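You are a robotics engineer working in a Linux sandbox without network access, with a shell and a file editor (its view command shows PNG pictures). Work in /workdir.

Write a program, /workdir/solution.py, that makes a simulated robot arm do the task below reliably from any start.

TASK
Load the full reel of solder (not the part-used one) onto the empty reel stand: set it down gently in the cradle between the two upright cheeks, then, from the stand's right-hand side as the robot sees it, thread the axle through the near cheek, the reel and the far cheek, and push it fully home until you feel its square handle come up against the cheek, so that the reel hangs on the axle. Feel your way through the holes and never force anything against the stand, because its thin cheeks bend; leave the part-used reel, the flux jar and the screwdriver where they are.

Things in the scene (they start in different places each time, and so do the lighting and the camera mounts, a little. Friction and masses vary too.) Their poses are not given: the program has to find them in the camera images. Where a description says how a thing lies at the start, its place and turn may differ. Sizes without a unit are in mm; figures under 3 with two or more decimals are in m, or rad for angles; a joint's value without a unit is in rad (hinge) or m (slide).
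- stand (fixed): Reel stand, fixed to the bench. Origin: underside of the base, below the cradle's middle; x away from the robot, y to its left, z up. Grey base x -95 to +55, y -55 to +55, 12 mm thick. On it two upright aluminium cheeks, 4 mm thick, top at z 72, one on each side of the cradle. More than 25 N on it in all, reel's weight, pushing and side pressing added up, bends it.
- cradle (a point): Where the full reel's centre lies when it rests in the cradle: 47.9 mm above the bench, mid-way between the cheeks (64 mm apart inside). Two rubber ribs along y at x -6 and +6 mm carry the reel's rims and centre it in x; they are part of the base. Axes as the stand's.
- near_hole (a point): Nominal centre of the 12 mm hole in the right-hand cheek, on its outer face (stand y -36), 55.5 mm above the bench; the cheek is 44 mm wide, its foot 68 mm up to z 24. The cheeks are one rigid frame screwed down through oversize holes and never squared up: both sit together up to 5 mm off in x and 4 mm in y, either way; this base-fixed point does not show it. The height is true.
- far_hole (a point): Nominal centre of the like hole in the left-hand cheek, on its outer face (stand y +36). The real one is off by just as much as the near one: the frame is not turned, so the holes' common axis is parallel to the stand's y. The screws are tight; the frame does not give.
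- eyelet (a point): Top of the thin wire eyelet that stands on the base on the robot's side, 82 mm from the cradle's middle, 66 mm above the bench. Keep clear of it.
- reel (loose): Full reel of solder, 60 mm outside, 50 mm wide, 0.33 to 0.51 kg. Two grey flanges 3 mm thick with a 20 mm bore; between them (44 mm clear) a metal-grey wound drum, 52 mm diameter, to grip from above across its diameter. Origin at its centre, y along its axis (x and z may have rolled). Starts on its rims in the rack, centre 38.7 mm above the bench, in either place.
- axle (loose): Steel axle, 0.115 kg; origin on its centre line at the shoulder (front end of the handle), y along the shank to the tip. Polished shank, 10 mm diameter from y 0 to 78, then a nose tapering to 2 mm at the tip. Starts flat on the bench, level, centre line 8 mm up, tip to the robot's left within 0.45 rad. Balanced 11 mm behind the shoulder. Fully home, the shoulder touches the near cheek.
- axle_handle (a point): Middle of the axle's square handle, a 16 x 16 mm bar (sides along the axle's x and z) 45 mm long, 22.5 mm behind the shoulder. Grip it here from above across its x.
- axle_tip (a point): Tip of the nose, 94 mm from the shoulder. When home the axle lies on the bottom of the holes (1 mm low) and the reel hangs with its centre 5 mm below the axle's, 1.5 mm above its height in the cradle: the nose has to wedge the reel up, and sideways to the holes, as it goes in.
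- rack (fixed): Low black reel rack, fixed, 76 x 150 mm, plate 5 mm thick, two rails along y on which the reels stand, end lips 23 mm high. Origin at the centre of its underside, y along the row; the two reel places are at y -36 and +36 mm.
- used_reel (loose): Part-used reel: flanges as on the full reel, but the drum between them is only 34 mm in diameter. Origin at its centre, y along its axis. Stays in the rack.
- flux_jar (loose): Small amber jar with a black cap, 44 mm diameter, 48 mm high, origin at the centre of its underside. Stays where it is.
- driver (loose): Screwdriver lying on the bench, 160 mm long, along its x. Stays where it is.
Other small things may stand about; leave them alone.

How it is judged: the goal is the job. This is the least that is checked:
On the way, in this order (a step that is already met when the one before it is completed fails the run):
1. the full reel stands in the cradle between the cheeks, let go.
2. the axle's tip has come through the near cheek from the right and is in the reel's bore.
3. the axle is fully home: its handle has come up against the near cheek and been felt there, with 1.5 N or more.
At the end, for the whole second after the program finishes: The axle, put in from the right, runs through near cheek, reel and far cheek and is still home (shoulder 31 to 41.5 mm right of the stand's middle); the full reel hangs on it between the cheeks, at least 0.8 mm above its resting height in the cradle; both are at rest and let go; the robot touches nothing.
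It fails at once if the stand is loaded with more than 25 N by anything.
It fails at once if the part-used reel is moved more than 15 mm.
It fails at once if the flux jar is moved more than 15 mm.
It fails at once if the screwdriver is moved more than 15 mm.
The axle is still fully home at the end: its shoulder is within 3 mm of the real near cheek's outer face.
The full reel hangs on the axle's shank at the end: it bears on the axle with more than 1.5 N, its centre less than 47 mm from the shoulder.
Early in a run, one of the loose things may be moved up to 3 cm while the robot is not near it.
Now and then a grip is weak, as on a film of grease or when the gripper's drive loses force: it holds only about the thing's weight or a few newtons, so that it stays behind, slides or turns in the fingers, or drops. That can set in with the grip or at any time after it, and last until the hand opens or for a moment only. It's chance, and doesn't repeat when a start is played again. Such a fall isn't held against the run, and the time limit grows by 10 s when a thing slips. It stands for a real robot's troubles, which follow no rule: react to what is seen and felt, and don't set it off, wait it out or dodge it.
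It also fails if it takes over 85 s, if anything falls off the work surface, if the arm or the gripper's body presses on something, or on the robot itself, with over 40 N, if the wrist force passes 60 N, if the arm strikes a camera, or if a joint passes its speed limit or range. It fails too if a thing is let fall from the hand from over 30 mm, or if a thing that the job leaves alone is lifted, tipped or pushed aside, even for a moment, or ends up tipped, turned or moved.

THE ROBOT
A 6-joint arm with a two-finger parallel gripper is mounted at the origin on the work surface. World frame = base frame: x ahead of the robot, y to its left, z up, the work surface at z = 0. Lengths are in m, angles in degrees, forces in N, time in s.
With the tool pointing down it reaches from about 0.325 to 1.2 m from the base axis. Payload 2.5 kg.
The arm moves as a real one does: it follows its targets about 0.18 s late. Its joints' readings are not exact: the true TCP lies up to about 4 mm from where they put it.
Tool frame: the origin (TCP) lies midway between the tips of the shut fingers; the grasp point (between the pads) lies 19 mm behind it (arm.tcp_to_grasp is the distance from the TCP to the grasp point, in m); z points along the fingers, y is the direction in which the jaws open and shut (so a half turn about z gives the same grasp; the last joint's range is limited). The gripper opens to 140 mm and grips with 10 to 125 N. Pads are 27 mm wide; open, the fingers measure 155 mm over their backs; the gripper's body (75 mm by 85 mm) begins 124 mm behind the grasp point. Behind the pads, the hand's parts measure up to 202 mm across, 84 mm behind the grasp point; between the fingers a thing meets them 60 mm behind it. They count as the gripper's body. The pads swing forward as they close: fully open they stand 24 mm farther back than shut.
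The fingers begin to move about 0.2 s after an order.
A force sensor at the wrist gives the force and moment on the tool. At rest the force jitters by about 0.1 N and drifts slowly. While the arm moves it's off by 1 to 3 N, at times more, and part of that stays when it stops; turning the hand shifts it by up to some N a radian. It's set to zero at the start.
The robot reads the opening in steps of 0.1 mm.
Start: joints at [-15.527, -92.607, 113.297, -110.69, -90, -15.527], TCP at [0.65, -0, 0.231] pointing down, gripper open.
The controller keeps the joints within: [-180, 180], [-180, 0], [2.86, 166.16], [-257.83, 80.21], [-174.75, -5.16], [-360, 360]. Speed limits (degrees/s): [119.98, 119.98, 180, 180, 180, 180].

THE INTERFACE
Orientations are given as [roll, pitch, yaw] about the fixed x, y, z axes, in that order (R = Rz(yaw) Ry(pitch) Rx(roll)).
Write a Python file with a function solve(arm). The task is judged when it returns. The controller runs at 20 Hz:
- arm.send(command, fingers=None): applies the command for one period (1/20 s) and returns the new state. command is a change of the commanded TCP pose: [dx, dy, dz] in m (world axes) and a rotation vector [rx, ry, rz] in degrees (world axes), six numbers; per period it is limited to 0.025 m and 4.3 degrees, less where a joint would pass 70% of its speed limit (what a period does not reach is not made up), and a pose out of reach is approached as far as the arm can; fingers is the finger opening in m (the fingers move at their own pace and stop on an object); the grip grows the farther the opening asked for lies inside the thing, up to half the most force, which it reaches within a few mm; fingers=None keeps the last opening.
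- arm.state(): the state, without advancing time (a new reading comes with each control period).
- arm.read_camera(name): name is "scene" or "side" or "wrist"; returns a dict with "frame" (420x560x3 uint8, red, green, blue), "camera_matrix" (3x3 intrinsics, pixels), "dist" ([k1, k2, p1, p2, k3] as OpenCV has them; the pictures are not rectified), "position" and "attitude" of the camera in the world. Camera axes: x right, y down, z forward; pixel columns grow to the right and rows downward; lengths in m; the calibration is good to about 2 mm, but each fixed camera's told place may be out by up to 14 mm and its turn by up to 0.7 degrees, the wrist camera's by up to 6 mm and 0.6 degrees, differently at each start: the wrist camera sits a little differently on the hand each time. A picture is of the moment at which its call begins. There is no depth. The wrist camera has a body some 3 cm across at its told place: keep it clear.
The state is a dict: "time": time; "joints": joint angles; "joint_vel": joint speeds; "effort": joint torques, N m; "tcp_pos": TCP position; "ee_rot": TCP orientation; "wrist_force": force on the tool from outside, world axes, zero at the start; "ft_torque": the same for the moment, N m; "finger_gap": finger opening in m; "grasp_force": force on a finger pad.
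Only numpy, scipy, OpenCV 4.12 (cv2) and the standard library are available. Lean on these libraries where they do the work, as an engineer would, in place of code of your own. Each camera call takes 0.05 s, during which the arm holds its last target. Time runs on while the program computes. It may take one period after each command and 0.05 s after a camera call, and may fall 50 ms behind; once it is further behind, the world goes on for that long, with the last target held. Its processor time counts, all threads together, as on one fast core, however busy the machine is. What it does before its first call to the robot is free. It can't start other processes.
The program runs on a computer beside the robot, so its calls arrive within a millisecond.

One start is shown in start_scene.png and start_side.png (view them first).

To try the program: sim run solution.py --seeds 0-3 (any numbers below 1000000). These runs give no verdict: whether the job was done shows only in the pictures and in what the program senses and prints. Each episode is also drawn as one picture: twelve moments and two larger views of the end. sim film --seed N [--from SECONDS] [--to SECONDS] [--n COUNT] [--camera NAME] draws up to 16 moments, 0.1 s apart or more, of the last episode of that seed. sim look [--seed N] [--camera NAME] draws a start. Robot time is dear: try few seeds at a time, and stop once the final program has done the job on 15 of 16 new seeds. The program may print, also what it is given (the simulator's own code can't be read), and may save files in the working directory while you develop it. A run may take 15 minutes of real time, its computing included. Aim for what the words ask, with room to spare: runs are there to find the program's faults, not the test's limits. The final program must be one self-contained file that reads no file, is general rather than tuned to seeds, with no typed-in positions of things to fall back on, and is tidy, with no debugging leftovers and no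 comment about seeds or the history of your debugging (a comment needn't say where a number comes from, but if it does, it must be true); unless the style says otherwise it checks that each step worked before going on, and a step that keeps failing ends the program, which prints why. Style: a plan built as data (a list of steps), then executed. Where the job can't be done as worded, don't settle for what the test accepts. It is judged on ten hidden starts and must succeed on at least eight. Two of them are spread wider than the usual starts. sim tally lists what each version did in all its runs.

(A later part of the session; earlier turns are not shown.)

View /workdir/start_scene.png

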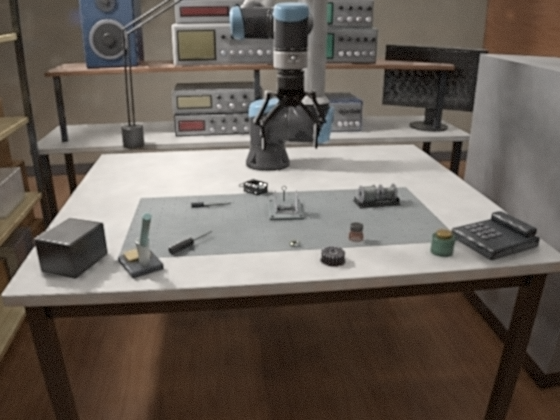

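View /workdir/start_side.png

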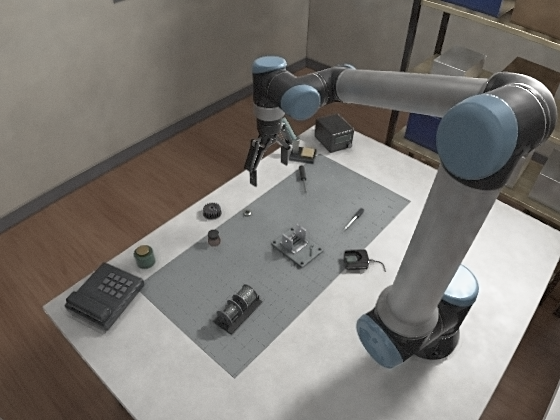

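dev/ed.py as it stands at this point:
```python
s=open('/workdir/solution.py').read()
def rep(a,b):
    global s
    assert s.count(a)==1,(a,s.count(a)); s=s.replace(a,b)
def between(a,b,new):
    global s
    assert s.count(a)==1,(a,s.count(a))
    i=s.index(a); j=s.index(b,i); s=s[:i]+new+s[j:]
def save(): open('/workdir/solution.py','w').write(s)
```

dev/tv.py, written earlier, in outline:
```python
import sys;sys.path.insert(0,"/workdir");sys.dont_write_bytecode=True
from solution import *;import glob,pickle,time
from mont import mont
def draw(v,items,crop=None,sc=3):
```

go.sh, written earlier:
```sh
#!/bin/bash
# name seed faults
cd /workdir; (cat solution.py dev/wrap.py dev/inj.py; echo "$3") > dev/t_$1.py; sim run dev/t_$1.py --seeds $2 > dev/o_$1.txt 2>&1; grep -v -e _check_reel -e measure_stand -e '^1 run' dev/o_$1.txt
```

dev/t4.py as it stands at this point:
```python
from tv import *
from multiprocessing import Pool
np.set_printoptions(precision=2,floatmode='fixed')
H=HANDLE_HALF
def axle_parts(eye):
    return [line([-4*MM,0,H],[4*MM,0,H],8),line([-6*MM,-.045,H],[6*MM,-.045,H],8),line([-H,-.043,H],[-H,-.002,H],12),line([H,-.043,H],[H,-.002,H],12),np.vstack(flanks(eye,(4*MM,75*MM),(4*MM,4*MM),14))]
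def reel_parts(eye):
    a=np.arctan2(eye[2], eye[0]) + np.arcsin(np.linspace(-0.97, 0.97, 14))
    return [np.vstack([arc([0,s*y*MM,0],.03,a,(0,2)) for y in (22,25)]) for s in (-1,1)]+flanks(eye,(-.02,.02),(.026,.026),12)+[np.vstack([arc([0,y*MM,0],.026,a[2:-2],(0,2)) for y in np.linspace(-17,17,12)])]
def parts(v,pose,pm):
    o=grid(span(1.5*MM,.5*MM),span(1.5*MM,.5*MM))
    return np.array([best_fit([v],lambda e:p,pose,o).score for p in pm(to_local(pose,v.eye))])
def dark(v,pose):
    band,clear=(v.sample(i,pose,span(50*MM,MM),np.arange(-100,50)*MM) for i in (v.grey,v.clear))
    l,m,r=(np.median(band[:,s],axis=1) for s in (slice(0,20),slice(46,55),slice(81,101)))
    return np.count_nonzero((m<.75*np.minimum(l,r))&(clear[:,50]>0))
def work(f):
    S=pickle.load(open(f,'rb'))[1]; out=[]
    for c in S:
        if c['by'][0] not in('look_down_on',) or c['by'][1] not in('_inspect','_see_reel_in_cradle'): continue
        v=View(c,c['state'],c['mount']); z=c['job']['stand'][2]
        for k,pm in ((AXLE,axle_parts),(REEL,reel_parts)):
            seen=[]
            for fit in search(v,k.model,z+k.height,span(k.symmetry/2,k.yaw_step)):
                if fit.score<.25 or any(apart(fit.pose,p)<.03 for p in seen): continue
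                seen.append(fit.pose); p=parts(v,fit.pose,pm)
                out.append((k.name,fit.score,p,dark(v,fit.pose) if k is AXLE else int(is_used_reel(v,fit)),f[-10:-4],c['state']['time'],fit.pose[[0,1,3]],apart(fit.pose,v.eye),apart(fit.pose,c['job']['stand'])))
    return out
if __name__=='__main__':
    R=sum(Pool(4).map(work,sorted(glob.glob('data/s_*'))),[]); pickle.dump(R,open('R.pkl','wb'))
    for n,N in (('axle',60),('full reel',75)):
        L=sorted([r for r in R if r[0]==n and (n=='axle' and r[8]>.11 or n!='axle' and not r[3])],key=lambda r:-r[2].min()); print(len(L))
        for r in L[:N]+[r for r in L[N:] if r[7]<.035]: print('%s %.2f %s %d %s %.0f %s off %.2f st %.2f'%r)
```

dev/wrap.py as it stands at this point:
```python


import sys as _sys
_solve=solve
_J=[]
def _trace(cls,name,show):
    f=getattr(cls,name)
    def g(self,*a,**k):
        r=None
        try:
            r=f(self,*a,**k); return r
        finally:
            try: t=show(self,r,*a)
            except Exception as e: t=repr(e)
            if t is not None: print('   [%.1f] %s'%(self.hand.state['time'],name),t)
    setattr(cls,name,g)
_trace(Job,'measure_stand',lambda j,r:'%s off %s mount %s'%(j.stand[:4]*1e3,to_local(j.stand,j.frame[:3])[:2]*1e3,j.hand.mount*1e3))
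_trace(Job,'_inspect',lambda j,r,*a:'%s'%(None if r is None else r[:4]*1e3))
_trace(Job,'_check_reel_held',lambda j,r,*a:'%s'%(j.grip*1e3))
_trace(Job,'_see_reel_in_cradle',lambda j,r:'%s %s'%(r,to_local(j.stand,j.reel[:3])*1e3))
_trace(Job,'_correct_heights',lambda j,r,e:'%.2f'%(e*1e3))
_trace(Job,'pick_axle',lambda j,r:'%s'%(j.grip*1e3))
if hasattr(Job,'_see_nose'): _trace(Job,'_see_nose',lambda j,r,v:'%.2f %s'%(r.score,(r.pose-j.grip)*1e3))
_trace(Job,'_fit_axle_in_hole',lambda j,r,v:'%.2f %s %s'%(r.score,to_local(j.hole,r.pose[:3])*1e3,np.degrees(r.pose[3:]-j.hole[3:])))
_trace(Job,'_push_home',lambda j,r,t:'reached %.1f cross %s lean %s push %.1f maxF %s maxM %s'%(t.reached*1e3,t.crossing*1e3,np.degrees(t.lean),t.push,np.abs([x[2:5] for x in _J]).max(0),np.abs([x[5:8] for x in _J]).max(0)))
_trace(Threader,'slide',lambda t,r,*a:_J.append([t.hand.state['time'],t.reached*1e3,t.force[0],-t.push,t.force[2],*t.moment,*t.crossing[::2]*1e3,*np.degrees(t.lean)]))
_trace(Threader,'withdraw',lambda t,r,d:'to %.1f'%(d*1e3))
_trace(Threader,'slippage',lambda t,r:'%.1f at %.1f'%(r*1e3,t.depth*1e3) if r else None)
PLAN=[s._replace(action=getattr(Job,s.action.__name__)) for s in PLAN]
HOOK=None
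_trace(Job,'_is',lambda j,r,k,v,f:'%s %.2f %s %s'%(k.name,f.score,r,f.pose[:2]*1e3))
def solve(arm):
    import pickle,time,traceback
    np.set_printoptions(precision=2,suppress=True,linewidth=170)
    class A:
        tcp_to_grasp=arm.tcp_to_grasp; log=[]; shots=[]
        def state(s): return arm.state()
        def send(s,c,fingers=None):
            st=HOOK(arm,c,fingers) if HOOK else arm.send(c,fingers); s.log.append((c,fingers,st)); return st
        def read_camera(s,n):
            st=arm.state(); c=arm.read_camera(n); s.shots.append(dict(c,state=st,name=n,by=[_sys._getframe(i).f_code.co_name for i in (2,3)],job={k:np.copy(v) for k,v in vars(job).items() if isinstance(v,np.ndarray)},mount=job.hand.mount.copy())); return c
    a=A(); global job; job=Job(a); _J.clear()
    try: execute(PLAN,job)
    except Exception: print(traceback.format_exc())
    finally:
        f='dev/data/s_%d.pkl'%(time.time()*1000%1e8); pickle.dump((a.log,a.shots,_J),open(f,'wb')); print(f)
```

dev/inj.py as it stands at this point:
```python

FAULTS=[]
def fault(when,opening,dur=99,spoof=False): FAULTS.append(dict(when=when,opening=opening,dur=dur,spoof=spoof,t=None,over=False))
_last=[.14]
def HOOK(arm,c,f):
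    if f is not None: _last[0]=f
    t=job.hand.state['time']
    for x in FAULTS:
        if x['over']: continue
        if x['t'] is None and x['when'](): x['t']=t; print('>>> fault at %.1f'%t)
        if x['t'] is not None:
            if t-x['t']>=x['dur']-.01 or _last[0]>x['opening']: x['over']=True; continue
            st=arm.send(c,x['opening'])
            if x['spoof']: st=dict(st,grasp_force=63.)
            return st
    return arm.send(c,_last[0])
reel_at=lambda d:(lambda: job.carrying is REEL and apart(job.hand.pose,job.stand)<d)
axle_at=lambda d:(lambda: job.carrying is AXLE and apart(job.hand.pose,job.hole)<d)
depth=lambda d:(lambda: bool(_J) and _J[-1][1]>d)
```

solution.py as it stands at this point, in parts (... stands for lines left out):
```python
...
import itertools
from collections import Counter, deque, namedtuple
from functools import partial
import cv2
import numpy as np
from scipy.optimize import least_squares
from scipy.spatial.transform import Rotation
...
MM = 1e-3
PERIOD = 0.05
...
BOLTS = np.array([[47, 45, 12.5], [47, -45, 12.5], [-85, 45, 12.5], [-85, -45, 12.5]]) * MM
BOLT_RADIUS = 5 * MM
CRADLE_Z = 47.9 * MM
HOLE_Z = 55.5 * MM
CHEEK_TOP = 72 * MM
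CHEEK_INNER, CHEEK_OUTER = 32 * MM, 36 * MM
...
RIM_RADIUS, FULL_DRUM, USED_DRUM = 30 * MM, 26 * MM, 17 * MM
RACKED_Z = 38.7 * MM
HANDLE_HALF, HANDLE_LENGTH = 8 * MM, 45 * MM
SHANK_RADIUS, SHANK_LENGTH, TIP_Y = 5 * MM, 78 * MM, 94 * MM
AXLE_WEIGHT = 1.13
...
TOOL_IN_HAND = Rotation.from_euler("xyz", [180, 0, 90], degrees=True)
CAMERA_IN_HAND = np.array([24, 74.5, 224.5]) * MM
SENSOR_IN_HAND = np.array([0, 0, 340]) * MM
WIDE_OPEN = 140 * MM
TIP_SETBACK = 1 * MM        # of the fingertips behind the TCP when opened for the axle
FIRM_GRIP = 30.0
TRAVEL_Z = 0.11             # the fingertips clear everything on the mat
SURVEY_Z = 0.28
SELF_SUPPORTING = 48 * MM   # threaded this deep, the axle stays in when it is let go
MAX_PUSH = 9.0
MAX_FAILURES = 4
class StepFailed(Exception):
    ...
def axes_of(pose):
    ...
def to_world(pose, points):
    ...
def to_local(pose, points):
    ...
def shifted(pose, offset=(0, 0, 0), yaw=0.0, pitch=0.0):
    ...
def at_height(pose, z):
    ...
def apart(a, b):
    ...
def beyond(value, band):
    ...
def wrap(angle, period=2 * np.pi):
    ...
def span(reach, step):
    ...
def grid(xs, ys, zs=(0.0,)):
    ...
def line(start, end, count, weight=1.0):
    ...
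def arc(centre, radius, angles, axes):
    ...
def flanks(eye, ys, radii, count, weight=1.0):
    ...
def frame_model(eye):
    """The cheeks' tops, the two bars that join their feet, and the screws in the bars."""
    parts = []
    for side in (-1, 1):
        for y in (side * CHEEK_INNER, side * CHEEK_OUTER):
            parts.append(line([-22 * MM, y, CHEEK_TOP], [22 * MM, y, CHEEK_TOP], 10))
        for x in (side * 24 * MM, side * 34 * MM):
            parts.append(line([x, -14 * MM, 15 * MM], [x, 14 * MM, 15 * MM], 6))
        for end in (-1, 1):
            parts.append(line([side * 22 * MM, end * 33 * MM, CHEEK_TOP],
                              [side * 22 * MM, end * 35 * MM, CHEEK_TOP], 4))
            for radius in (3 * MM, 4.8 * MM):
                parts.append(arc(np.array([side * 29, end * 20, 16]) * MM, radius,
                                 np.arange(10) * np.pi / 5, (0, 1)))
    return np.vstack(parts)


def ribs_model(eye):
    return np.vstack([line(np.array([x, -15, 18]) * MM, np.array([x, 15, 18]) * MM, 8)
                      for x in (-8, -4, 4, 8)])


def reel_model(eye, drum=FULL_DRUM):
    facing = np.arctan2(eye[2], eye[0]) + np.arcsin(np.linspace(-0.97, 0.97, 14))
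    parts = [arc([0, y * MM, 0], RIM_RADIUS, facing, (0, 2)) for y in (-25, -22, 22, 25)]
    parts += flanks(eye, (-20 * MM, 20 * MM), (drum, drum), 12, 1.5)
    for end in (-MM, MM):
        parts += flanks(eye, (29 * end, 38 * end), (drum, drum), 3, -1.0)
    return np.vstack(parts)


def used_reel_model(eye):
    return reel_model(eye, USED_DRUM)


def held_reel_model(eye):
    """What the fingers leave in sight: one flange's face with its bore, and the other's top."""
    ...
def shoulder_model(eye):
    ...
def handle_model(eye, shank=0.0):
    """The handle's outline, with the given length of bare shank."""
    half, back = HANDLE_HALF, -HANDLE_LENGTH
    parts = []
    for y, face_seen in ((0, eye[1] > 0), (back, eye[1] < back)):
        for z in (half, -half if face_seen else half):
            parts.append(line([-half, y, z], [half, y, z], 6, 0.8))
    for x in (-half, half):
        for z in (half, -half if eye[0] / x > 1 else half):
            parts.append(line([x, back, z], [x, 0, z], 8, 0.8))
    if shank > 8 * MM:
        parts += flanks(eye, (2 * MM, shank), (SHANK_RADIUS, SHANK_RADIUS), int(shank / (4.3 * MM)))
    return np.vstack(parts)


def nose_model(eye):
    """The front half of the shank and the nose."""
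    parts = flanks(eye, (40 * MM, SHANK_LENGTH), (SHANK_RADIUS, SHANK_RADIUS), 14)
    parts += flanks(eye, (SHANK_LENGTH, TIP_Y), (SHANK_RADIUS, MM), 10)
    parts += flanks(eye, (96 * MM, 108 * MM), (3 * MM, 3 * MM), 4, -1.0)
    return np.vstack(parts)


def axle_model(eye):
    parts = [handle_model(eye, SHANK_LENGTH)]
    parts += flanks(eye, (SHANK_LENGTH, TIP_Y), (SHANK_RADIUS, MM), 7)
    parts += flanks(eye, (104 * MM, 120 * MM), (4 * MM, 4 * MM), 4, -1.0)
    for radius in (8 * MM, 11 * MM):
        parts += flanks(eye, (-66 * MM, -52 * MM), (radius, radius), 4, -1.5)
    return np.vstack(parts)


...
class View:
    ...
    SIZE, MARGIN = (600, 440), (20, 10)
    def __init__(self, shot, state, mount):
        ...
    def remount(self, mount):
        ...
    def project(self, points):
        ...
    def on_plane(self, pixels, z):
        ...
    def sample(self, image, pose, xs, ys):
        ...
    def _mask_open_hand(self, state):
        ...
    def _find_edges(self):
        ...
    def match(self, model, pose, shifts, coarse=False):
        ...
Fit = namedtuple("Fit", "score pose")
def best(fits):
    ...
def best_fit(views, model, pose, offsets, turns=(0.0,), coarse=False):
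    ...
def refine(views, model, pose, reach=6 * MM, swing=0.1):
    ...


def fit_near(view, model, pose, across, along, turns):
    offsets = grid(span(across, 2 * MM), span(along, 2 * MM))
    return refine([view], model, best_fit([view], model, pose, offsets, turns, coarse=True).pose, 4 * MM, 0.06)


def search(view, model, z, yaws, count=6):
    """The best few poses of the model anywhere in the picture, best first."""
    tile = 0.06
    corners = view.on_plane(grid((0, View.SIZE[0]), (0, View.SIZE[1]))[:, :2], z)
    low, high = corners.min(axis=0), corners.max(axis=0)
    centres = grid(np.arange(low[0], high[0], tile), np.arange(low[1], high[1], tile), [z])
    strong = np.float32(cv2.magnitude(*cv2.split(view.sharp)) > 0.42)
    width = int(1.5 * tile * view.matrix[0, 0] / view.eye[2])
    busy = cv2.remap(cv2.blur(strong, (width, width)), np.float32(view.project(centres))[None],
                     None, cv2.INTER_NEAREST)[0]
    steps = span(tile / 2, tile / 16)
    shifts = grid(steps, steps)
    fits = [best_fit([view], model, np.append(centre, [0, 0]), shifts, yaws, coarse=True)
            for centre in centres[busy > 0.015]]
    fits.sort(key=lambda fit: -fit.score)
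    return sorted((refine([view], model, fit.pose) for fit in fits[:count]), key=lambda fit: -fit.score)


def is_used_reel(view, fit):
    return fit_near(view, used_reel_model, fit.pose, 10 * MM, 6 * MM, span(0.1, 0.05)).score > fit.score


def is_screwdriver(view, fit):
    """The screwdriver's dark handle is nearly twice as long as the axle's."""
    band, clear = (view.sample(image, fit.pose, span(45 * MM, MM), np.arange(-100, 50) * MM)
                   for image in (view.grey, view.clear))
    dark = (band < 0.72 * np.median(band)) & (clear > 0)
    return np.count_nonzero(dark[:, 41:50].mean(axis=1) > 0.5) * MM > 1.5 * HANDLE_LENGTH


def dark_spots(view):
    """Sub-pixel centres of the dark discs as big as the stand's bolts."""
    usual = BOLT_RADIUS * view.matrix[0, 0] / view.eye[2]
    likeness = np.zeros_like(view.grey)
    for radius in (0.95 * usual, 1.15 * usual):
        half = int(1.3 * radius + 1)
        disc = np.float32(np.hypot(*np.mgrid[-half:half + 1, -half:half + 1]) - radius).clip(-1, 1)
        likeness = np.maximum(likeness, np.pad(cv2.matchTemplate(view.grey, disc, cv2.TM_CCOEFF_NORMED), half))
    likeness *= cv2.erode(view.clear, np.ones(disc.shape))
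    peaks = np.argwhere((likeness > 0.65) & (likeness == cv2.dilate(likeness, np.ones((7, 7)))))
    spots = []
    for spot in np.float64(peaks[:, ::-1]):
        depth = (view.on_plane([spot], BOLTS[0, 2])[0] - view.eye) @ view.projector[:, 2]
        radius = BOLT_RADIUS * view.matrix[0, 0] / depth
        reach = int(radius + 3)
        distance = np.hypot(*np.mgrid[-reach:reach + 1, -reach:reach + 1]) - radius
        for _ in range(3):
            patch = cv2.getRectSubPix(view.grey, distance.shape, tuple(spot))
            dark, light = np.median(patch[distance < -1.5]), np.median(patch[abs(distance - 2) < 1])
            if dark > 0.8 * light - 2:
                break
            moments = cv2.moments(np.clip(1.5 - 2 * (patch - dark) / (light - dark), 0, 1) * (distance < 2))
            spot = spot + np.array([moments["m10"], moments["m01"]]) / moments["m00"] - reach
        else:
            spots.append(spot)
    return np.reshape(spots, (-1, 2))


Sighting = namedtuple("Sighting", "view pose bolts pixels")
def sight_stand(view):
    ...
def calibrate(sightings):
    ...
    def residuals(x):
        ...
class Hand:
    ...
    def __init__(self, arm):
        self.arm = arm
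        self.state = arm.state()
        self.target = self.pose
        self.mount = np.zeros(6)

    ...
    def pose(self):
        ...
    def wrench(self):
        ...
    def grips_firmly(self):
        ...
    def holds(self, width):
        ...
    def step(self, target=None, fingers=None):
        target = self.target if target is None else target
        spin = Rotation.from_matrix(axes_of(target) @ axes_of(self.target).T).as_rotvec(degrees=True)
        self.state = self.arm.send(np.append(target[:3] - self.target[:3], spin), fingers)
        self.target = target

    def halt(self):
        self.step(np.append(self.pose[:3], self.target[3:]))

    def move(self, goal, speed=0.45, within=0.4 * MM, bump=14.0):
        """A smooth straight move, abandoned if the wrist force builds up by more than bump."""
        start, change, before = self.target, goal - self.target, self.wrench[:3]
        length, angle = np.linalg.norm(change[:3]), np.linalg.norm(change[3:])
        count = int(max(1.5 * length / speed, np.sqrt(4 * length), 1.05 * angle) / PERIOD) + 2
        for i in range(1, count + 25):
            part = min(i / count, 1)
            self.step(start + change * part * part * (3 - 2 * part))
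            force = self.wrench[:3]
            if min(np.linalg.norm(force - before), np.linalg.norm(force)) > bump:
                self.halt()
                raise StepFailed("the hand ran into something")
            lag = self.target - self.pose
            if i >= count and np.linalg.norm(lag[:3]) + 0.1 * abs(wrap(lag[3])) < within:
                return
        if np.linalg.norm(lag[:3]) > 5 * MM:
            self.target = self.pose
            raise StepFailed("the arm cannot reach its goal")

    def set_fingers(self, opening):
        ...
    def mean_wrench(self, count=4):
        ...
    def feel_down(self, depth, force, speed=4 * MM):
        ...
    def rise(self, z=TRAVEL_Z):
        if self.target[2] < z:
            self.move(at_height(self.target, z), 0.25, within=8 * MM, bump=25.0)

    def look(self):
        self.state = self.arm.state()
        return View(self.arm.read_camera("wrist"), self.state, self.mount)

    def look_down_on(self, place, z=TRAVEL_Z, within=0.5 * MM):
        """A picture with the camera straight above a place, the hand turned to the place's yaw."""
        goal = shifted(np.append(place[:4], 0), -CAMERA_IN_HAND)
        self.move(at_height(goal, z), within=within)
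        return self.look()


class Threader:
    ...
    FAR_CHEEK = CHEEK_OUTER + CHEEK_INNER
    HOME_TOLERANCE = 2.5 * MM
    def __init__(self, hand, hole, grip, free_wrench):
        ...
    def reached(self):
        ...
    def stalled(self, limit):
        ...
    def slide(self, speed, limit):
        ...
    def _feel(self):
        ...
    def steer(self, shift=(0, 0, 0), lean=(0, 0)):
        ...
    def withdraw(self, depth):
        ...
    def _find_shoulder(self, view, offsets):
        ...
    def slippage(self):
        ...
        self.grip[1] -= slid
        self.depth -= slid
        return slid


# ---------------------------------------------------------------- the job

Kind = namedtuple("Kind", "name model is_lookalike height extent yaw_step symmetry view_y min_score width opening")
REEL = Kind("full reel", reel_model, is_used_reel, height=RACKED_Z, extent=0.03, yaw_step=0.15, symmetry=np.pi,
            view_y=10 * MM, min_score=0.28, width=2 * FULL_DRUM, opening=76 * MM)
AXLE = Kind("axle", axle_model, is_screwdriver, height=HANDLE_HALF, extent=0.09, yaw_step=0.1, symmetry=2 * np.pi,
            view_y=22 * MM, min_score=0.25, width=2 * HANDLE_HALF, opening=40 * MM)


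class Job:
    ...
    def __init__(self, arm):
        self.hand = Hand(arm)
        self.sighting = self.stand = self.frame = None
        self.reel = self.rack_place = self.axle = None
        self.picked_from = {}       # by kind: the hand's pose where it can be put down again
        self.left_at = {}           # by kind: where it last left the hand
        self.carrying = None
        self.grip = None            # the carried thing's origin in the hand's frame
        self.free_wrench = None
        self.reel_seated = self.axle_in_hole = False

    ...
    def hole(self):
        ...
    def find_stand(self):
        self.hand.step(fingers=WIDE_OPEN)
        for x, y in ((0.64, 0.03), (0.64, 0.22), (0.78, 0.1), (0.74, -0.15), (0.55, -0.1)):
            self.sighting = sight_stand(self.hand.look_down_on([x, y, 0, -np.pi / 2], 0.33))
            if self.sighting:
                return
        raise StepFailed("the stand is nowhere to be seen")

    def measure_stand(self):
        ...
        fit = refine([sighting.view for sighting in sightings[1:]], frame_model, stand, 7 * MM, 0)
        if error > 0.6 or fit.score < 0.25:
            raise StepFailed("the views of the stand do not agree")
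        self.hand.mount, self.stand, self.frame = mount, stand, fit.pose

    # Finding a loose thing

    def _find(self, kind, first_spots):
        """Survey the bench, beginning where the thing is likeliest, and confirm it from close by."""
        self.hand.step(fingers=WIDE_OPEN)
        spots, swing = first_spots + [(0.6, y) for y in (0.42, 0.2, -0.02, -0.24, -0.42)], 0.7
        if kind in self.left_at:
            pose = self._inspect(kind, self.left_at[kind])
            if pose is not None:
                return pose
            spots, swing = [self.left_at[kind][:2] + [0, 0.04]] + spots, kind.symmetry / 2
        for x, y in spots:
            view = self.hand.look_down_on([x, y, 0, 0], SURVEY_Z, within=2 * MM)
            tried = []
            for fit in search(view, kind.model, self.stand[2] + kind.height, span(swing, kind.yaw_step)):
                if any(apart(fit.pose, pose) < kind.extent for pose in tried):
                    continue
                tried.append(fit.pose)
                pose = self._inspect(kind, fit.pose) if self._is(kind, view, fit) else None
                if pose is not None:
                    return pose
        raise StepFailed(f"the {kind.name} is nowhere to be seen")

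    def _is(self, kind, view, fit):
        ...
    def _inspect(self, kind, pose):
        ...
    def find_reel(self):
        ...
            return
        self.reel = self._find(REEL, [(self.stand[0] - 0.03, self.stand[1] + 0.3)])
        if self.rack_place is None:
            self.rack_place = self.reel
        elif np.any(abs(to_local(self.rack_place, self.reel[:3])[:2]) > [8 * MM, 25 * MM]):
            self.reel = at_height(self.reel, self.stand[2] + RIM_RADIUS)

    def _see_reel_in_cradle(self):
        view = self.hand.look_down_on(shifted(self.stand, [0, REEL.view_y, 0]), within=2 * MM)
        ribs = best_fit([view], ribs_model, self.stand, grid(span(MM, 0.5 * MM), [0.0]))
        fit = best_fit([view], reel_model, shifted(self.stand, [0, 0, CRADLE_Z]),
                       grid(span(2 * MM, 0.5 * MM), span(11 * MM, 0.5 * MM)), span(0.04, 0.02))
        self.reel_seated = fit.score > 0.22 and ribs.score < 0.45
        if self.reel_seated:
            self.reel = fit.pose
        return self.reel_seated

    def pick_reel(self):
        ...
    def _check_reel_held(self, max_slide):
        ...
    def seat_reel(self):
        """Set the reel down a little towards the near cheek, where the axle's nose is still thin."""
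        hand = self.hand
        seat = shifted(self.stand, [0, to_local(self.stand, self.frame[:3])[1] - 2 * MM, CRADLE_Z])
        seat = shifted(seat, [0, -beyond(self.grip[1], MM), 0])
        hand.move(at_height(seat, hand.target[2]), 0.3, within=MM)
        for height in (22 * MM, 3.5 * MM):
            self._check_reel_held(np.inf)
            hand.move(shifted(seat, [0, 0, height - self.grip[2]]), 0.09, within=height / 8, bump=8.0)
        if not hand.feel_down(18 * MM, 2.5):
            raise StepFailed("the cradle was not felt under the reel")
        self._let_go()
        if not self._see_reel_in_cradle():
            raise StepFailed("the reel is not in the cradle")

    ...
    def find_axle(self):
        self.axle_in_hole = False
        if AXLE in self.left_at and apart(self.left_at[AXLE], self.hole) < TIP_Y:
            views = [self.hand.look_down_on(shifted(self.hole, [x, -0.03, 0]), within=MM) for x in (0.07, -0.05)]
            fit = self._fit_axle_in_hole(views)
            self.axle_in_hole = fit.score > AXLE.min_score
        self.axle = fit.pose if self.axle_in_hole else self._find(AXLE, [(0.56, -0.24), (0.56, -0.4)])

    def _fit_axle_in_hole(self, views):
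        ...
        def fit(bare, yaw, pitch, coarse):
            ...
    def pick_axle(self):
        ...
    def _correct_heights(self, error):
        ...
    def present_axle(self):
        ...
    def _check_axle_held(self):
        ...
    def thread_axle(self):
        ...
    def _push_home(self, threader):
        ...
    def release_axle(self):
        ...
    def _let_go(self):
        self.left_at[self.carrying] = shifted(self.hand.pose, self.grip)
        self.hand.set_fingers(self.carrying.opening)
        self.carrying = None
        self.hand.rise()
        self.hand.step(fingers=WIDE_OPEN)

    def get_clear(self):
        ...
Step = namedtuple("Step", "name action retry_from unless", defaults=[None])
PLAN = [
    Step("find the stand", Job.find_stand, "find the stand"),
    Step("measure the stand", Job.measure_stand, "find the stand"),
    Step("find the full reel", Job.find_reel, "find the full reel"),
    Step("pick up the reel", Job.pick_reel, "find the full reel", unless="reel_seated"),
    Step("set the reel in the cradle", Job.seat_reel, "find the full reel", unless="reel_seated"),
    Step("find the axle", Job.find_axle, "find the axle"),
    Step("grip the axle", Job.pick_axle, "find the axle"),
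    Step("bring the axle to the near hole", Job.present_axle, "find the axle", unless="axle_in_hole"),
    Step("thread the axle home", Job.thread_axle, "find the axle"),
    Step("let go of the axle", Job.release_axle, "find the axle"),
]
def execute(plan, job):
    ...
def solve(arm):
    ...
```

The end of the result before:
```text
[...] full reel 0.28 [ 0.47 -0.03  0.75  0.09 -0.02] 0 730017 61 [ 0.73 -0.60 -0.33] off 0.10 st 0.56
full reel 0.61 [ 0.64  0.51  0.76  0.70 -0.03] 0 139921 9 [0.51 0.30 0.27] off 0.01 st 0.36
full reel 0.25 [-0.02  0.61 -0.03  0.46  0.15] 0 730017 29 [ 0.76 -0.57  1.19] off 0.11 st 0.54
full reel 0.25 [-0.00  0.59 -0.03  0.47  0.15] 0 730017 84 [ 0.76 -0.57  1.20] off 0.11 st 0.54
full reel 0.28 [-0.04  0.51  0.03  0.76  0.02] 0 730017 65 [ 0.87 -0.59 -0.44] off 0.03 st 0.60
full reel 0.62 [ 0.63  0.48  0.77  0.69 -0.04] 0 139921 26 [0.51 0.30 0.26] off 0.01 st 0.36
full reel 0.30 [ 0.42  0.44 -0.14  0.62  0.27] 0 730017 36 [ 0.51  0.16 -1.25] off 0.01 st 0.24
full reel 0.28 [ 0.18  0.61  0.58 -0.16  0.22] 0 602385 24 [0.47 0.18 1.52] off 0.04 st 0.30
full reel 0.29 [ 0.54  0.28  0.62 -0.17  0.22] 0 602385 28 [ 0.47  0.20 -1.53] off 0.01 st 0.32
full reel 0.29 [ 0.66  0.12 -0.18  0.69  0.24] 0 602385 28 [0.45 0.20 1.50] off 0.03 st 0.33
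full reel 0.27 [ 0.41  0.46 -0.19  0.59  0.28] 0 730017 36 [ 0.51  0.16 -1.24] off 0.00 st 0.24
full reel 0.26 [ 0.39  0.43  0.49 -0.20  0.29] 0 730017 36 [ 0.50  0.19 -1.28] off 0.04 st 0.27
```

```bash
cd /workdir/dev; python3 - <<'E'
from ed import *
between("def reel_model(","def used_reel_model",'''def reel_parts(eye, drum=FULL_DRUM):
    """The two rims and the two outlines of the drum."""
    facing = np.arctan2(eye[2], eye[0]) + np.arcsin(np.linspace(-0.97, 0.97, 14))
    rims = [np.vstack([arc([0, y * end, 0], RIM_RADIUS, facing, (0, 2)) for y in (22, 25)]) for end in (-MM, MM)]
    return rims + flanks(eye, (-20 * MM, 20 * MM), (drum, drum), 12, 1.5)


def reel_model(eye, drum=FULL_DRUM):
    parts = reel_parts(eye, drum)
    for end in (-MM, MM):
        parts += flanks(eye, (29 * end, 38 * end), (drum, drum), 3, -1.0)
    return np.vstack(parts)


''')
rep("    parts = []\n    for y, face_seen","    parts = [shoulder_model(eye)]\n    for y, face_seen")
rep("def axle_model",'''def axle_parts(eye):
    """The shank and the handle's two ends, which no part of the longer screwdriver shows together."""
    back = line([-6 * MM, -HANDLE_LENGTH, HANDLE_HALF], [6 * MM, -HANDLE_LENGTH, HANDLE_HALF], 8)
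    return [shoulder_model(eye), back, np.vstack(flanks(eye, (4 * MM, 75 * MM), (4 * MM, 4 * MM), 14))]


def axle_model''')
between("def is_used_reel","def dark_spots",'''def weakest_part(view, parts, pose, slack):
    """The score of the part that shows least, each being allowed to shift by the slack."""
    offsets = grid(span(slack, 0.5 * MM), span(slack, 0.5 * MM))
    return min(best_fit([view], lambda eye, rows=rows: rows, pose, offsets).score
               for rows in parts(to_local(pose, view.eye)))


def is_full_reel(view, fit, close):
    used = fit_near(view, used_reel_model, fit.pose, 10 * MM, 6 * MM, span(0.1, 0.05))
    if not close:
        return fit.score > max(0.22, used.score - 0.04)
    return fit.score > max(0.3, used.score) and weakest_part(view, reel_parts, fit.pose, 1.5 * MM) > 0.12


def is_axle(view, fit, close):
    return fit.score > 0.28 and weakest_part(view, axle_parts, fit.pose, 3 * MM) > (0.33 if close else 0.22)


''')
rep('''def search(view, model, z, yaws, count=6):
    """The best few poses''','''def search(view, model, z, yaws, possible, count=6):
    """The best few possible poses''')
rep("    fits.sort(key=lambda fit: -fit.score)\n","    fits = sorted((fit for fit in fits if possible(fit.pose)), key=lambda fit: -fit.score)\n")
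between('Kind = namedtuple','class Job','''Kind = namedtuple("Kind", "name model verify height extent yaw_step symmetry view_y width opening")
REEL = Kind("full reel", reel_model, is_full_reel, height=RACKED_Z, extent=0.03, yaw_step=0.15,
            symmetry=np.pi, view_y=10 * MM, width=2 * FULL_DRUM, opening=76 * MM)
AXLE = Kind("axle", axle_model, is_axle, height=HANDLE_HALF, extent=0.09, yaw_step=0.1,
            symmetry=2 * np.pi, view_y=22 * MM, width=2 * HANDLE_HALF, opening=40 * MM)


''')
between("    def _find(self, kind","    def _see_reel_in_cradle",'''    def _find(self, kind, spots):
        """Survey the bench from above the spots, or round where the thing was left, and confirm it."""
        self.hand.step(fingers=WIDE_OPEN)
        swing = 0.9
        if kind in self.left_at:
            place, swing = self.left_at[kind], kind.symmetry / 2
            pose = self._inspect(kind, place)
            if pose is not None:
                return pose
            spots = [place[:2] + [0, y] for y in (0.04, -0.16, 0.24)]
        for x, y in spots:
            view = self.hand.look_down_on([x, y, 0, 0], SURVEY_Z, within=2 * MM)
            tried = []
            for fit in search(view, kind.model, self.stand[2] + kind.height, span(swing, kind.yaw_step),
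                              partial(self._may_lie_at, kind)):
                if any(apart(fit.pose, pose) < kind.extent for pose in tried):
                    continue
                tried.append(fit.pose)
                pose = self._inspect(kind, fit.pose) if kind.verify(view, fit, close=False) else None
                if pose is not None:
                    return pose
        raise StepFailed(f"the {kind.name} is nowhere to be seen")

    def _may_lie_at(self, kind, pose):
        """Rules out fits to the edges of the stand and the rack."""
        if apart(pose, self.stand) < 0.045:
            return False
        if self.rack is None:
            return True
        x, y, _ = abs(to_local(self.rack, pose[:3]))
        if kind is REEL:
            return x > 0.04 or y > 0.08 or self._is_racked(pose)
        return x > 0.07 or y > 0.11

    def _is_racked(self, reel):
        x, y, _ = abs(to_local(self.rack, reel[:3]))
        return x < 8 * MM and y < 0.06 and abs(wrap(reel[3] - self.rack[3], np.pi)) < 0.2

    def _inspect(self, kind, pose):
        """The thing's pose from straight above, once it lies still, or None if it is not there."""
        for attempt in range(8):
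            pose = np.array([*pose[:2], self.stand[2] + kind.height, wrap(pose[3], kind.symmetry), 0])
            if kind is REEL and self.rack is not None and not self._is_racked(pose):
                pose[2] = self.stand[2] + RIM_RADIUS
            view = self.hand.look_down_on(shifted(pose, [0, kind.view_y, 0]), within=MM)
            fit = fit_near(view, kind.model, pose, 0.044, 0.044, span(0.35, 0.07))
            centred = apart(fit.pose, pose) < (4 * MM if attempt else 8 * MM) and abs(fit.pose[3] - pose[3]) < 0.12
            if not (self._may_lie_at(kind, fit.pose) and kind.verify(view, fit, close=centred)):
                return None
            if centred:
                return fit.pose
            pose = fit.pose
        return None

    # The reel

    def find_reel(self):
        if REEL in self.left_at and apart(self.left_at[REEL], self.stand) < 0.08 and self._see_reel_in_cradle():
            return
        self.reel = self._find(REEL, [self.stand[:2] + [-0.03, y] for y in (0.3, 0.45, 0.15, -0.1, -0.3)])
        if self.rack is None:
            view = self.hand.look()
            used = best(fit_near(view, used_reel_model, shifted(self.reel, [0, y, 0]), 4 * MM, 0.02, [0.0])
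                        for y in (-0.072, 0.072))
            self.rack = np.append((self.reel[:3] + used.pose[:3]) / 2, self.reel[3:])

''')
rep("self.rack_place = self.axle","self.rack = self.axle")
rep("self.axle = fit.pose if self.axle_in_hole else self._find(AXLE, [(0.56, -0.24), (0.56, -0.4)])","self.axle = fit.pose if self.axle_in_hole else self._find(AXLE, [(0.56, y) for y in (-0.24, -0.4, -0.05)])")
# remember where the hand last pressed on something
rep("        self.target = self.pose\n        self.mount","        self.target = self.last_gripping = self.pose\n        self.mount")
rep("        self.target = target\n","        self.target = target\n        if self.state[\"grasp_force\"] > 1.0:\n            self.last_gripping = self.pose\n")
rep("= shifted(self.hand.pose, self.grip)\n        self.hand.set_fingers","= shifted(self.hand.last_gripping, self.grip)\n        self.hand.set_fingers")
rep('''        self.step(np.append(self.pose[:3], self.target[3:]))
''','''        """Bring the target back to where the lagging arm is now."""
        here = np.append(self.pose[:3], self.target[3:])
        for target in np.linspace(self.target, here, int(np.linalg.norm(here - self.target) / 0.024) + 2)[1:]:
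            self.step(target)
''')
rep("hand.target[2]), 0.3, within=MM)","hand.target[2]), 0.4, within=MM)")
save()
s=open('wrap.py').read(); a=s.index("_trace(Job,'_is'");b=s.index("def solve(arm)")
s=s[:a]+'''def _v(k,parts,sl):
    def g(v,f,close):
        r=k.verify(v,f,close); print('   [%.1f] verify %s close=%d %.2f part %.2f %s %s'%(job.hand.state['time'],k.name,close,f.score,weakest_part(v,parts,f.pose,sl),r,f.pose[[0,1,3]]*1e3)); return r
    return k._replace(verify=g)
REEL=_v(REEL,reel_parts,.0015);AXLE=_v(AXLE,axle_parts,.003);SPOOF=[False]
'''+s[b:].replace("def state(s): return arm.state()","def state(s): return dict(arm.state(),grasp_force=63.) if SPOOF[0] else arm.state()")
open('wrap.py','w').write(s)
s=open('inj.py').read().replace("if x['spoof']: st=","SPOOF[0]=x['spoof']\n            if x['spoof']: st=").replace("    return arm.send(c,_last[0])","    SPOOF[0]=False\n    return arm.send(c,_last[0])");open('inj.py','w').write(s)
E
cat > t5.py <<'E'
from tv import *
from multiprocessing import Pool
np.set_printoptions(precision=3,floatmode='fixed')
def work(f):
    S=pickle.load(open(f,'rb')); out=[]
    if '/s_' in f: S=[c for c in S[1] if c['by'][0]=='look_down_on' and c['position'][1]<-.15]
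    else: S=[c for c in S[2:] if c['position'][1]<-.15]
    for c in S:
        v=View(c,c['state'],c.get('mount',np.zeros(6))); seen=[]
        for fit in search(v,axle_model,.009,span(np.pi,.1),lambda p:p[1]<-.19,8):
            if fit.score<.25 or any(apart(fit.pose,p)<.09 for p in seen): continue
            seen.append(fit.pose); out.append((fit.score,weakest_part(v,axle_parts,fit.pose,.003),f[-10:-4],c['state']['time'],fit.pose[[0,1,3]],v.eye[2]))
    return out
if __name__=='__main__':
    R=sum(Pool(4).map(work,sorted(glob.glob('data/s_*')+glob.glob('data/e*'))),[])
    for close in (0,1):
        Q=[r for r in R if (r[5]<.4)==close]
        T=sorted([r for r in Q if r[4][0]<.69],key=lambda r:r[1]); F=sorted([r for r in Q if r[4][0]>=.69],key=lambda r:-r[1])
        print('close',close,len(T),len(F),'min true score',min(r[0] for r in T))
        for r in T[:6]+F[:8]: print('%.2f %.2f %s %.0f %s %.2f'%r)
E
OMP_NUM_THREADS=1 python3 t5.py
```

```text
close 0 30 45 min true score 0.28233996
0.33 0.02 203187 22 [ 0.625 -0.256  2.755] 0.50
0.34 0.02 730017 21 [ 0.390 -0.386 -2.570] 0.50
0.29 0.02 126790 22 [ 0.474 -0.271 -3.015] 0.50
0.31 0.04 019152 17 [ 0.476 -0.266 -3.015] 0.50
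0.31 0.05 730017 75 [ 0.390 -0.389 -2.540] 0.50
0.34 0.05 730017 40 [ 0.390 -0.386 -2.565] 0.50
0.37 0.49 203187 22 [ 0.819 -0.323  0.605] 0.50
0.35 0.39 252480 22 [ 0.816 -0.309  0.500] 0.50
0.36 0.17 730017 25 [ 0.767 -0.405 -2.610] 0.50
0.34 0.12 730017 55 [ 0.830 -0.398 -1.080] 0.50
0.35 0.11 730017 75 [ 0.767 -0.405 -2.605] 0.50
0.32 0.08 730017 21 [ 0.843 -0.414 -1.100] 0.50
0.37 0.06 651846 18 [ 0.789 -0.251  1.185] 0.50
0.32 0.06 730017 40 [ 0.841 -0.414 -1.115] 0.50
close 1 41 38 min true score 0.25108284
0.32 0.00 014837 7 [ 0.478 -0.317 -0.440] 0.35
0.29 0.00 203187 24 [ 0.629 -0.256  2.745] 0.33
0.27 0.00 205063 23 [ 0.658 -0.197 -2.080] 0.33
0.27 0.00 205063 31 [ 0.658 -0.197 -2.075] 0.33
0.30 0.00 651846 20 [ 0.416 -0.243 -3.125] 0.33
0.27 0.00 730017 23 [ 0.386 -0.391 -2.490] 0.33
0.26 0.30 730017 84 [ 0.902 -0.427  2.070] 0.33
0.33 0.15 730017 29 [ 0.828 -0.394 -1.015] 0.33
0.34 0.13 730017 81 [ 0.849 -0.439 -1.130] 0.33
0.32 0.09 730017 82 [ 0.826 -0.395 -0.975] 0.33
0.31 0.09 730017 28 [ 0.849 -0.433 -1.000] 0.33
0.35 0.08 730017 54 [ 0.828 -0.393 -1.030] 0.33
0.29 0.07 730017 61 [ 0.888 -0.522  1.085] 0.33
0.27 0.07 730017 84 [ 0.790 -0.569 -1.825] 0.33
```

```bash
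cd /workdir/dev; sed -i 's/if r\[4\]\[0\]<.69\]/if r[4][0]<.69 and abs(r[4][2])<1]/; s/T\[:6\]+F\[:8\]/T[:5]/' t5.py; OMP_NUM_THREADS=1 python3 t5.py; python3 - <<'E'
from tv import *
ims=[]
for f,p in (('203187',[0.819,-0.323,.009,0.605,0]),('252480',[0.816,-0.309,.009,0.5,0])):
    S=pickle.load(open('data/s_18%s.pkl'%f,'rb'))[1]; c=min(S,key=lambda c:abs(c['state']['time']-21.8)); v=View(c,c['state'],c['mount'])
    ims.append(draw(v,[(axle_model,np.array(p))],600,3))
mont(ims,2,'z5.png')
E
```

View /workdir/dev/z5.png

```text
close 0 21 45 min true score 0.38384134
0.41 0.23 205063 21 [ 0.547 -0.293 -0.090] 0.50
0.40 0.26 019214 17 [ 0.508 -0.381  0.235] 0.50
0.43 0.29 730017 75 [ 0.440 -0.470  0.610] 0.50
0.43 0.29 730017 44 [ 0.440 -0.471  0.605] 0.50
0.43 0.29 730017 25 [ 0.440 -0.471  0.605] 0.50
close 1 30 38 min true score 0.25108284
0.32 0.00 014837 7 [ 0.478 -0.317 -0.440] 0.35
0.25 0.02 730017 23 [ 0.341 -0.490 -0.005] 0.33
0.25 0.03 730017 74 [ 0.340 -0.490 -0.005] 0.33
0.25 0.04 730017 42 [ 0.341 -0.490  0.000] 0.33
0.25 0.24 286632 24 [ 0.345 -0.438  0.060] 0.33
```

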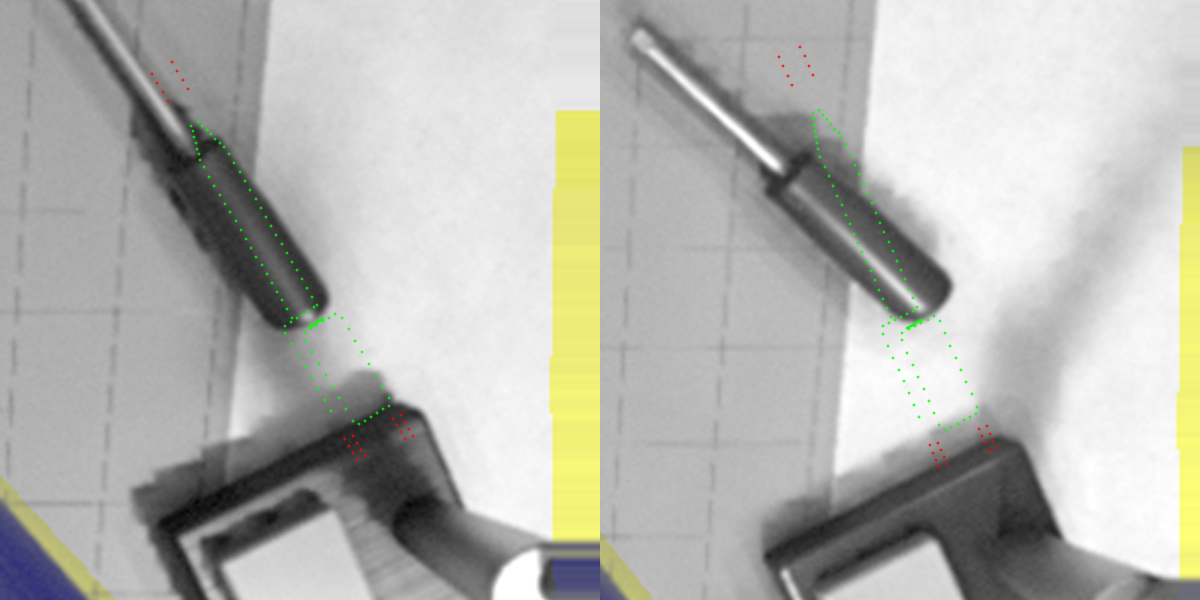

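```bash
cd /workdir/dev; python3 - <<'E'
from ed import *
between("def axle_parts","def axle_model",'''def axle_parts(eye):
    """The handle's ends, its sides and the shank, which the screwdriver never shows all at once."""
    half, back = HANDLE_HALF, -HANDLE_LENGTH
    return [shoulder_model(eye),
            line([-6 * MM, back, half], [6 * MM, back, half], 8),
            np.vstack([line([x, back, half], [x, 0, half], 12) for x in (-half, half)]),
            np.vstack(flanks(eye, (4 * MM, 75 * MM), (4 * MM, 4 * MM), 14))]


''')
rep("(0.33 if close else 0.22)","(0.25 if close else 0.15)")
save()
E
sed -i 's/abs(r\[4\]\[2\])<1\]/abs(r[4][2])<1 and r[0]>.28]/; s/T\[:5\]/T[:5]+F[:4]/' t5.py; OMP_NUM_THREADS=1 python3 t5.py
./go.sh a 9 "fault(reel_at(.16),.056,.4); fault(depth(55),.0162,spoof=True)"; ./go.sh c 13 "fault(axle_at(.2),.0160,.2)"
```

```text
close 0 21 45 min true score 0.38384134
0.41 0.23 205063 21 [ 0.547 -0.293 -0.090] 0.50
0.40 0.26 019214 17 [ 0.508 -0.381  0.235] 0.50
0.43 0.29 730017 75 [ 0.440 -0.470  0.610] 0.50
0.43 0.29 730017 44 [ 0.440 -0.471  0.605] 0.50
0.43 0.29 730017 25 [ 0.440 -0.471  0.605] 0.50
0.34 0.12 730017 55 [ 0.830 -0.398 -1.080] 0.50
0.37 0.07 203187 22 [ 0.819 -0.323  0.605] 0.50
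0.37 0.06 651846 18 [ 0.789 -0.251  1.185] 0.50
0.35 0.03 730017 44 [ 0.837 -0.401 -1.020] 0.50
close 1 26 38 min true score 0.32142073
0.32 0.00 014837 7 [ 0.478 -0.317 -0.440] 0.35
0.45 0.17 730017 46 [ 0.441 -0.466  0.610] 0.33
0.41 0.27 286632 31 [ 0.422 -0.382 -0.385] 0.34
0.36 0.28 019257 19 [ 0.569 -0.335  0.095] 0.32
0.44 0.30 730017 79 [ 0.439 -0.468  0.565] 0.33
0.33 0.15 730017 29 [ 0.828 -0.394 -1.015] 0.33
0.34 0.13 730017 81 [ 0.849 -0.439 -1.130] 0.33
0.32 0.09 730017 82 [ 0.826 -0.395 -0.975] 0.33
0.31 0.09 730017 28 [ 0.849 -0.433 -1.000] 0.33
seed 9: ran (21.12 s, 0.37 s of it while the program computed)
  peaks (forces smoothed over 0.04 s; joint_speed as a share of its limit): {'wrist_N': 29.36, 'joint_speed': 0.5}
  printed:
       [8.9] verify full reel close=0 0.60 part 0.47 True [458.64 184.35 -30.  ]
       [10.6] verify full reel close=1 0.63 part 0.51 True [457.05 184.79 -40.  ]
       [10.6] _inspect [457.05 184.79  40.31 -40.  ]
    >>> fault at 15.4
    16.2 s: could not set the reel in the cradle: the reel does not sit square in the fingers
    Stopped: could not get clear: the hand ran into something
    dev/data/s_19225154.pkl
seed 9 drawn, picture: /workdir/pics/film_22_9.png
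seed 13: ran (60.18 s, 1.32 s of it while the program computed)
  peaks (forces smoothed over 0.04 s; joint_speed as a share of its limit): {'wrist_N': 14.33, 'joint_speed': 0.49}
  printed:
       [7.2] verify full reel close=0 0.59 part 0.42 True [513.42 189.55 290.  ]
       [8.9] verify full reel close=1 0.61 part 0.44 True [512.9  189.18 280.  ]
       [8.9] _inspect [512.9  189.18  40.66 280.  ]
       [19.6] _see_reel_in_cradle True [-0.5  1.5 47.9]
       [21.1] verify axle close=0 0.42 part 0.51 True [ 438.06 -470.41  620.  ]
       [23.5] verify axle close=1 0.42 part 0.33 True [ 436.78 -468.62  615.  ]
       [23.5] _inspect [ 436.78 -468.62    9.96  615.  ]
       [27.2] _correct_heights 0.36
       [28.1] pick_axle [ 0.   23.48  6.2 ]
    >>> fault at 30.4
    30.9 s: could not bring the axle to the near hole: the axle slipped out of the fingers
       [32.9] verify axle close=0 0.44 part 0.46 True [ 560.75 -210.67 -137.04]
       [33.6] verify axle close=1 0.43 part 0.45 True [ 560.78 -210.47 -137.04]
       [33.6] _inspect [ 560.78 -210.47   10.32 -137.04]
       [37.4] _correct_heights -0.06
       [38.2] pick_axle [-0.  22.9  6.2]
       [56.8] _push_home reached 94.6 cross [ 0.    0.   -0.98] lean [ 0.  -0.1] push 9.3 maxF [0.84 9.27 1.56] maxM [0.28 0.13 0.05]
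    Done: the full reel hangs on the axle, which is home
    dev/data/s_19290233.pkl
seed 13 drawn, picture: /workdir/pics/film_23_13.png
```

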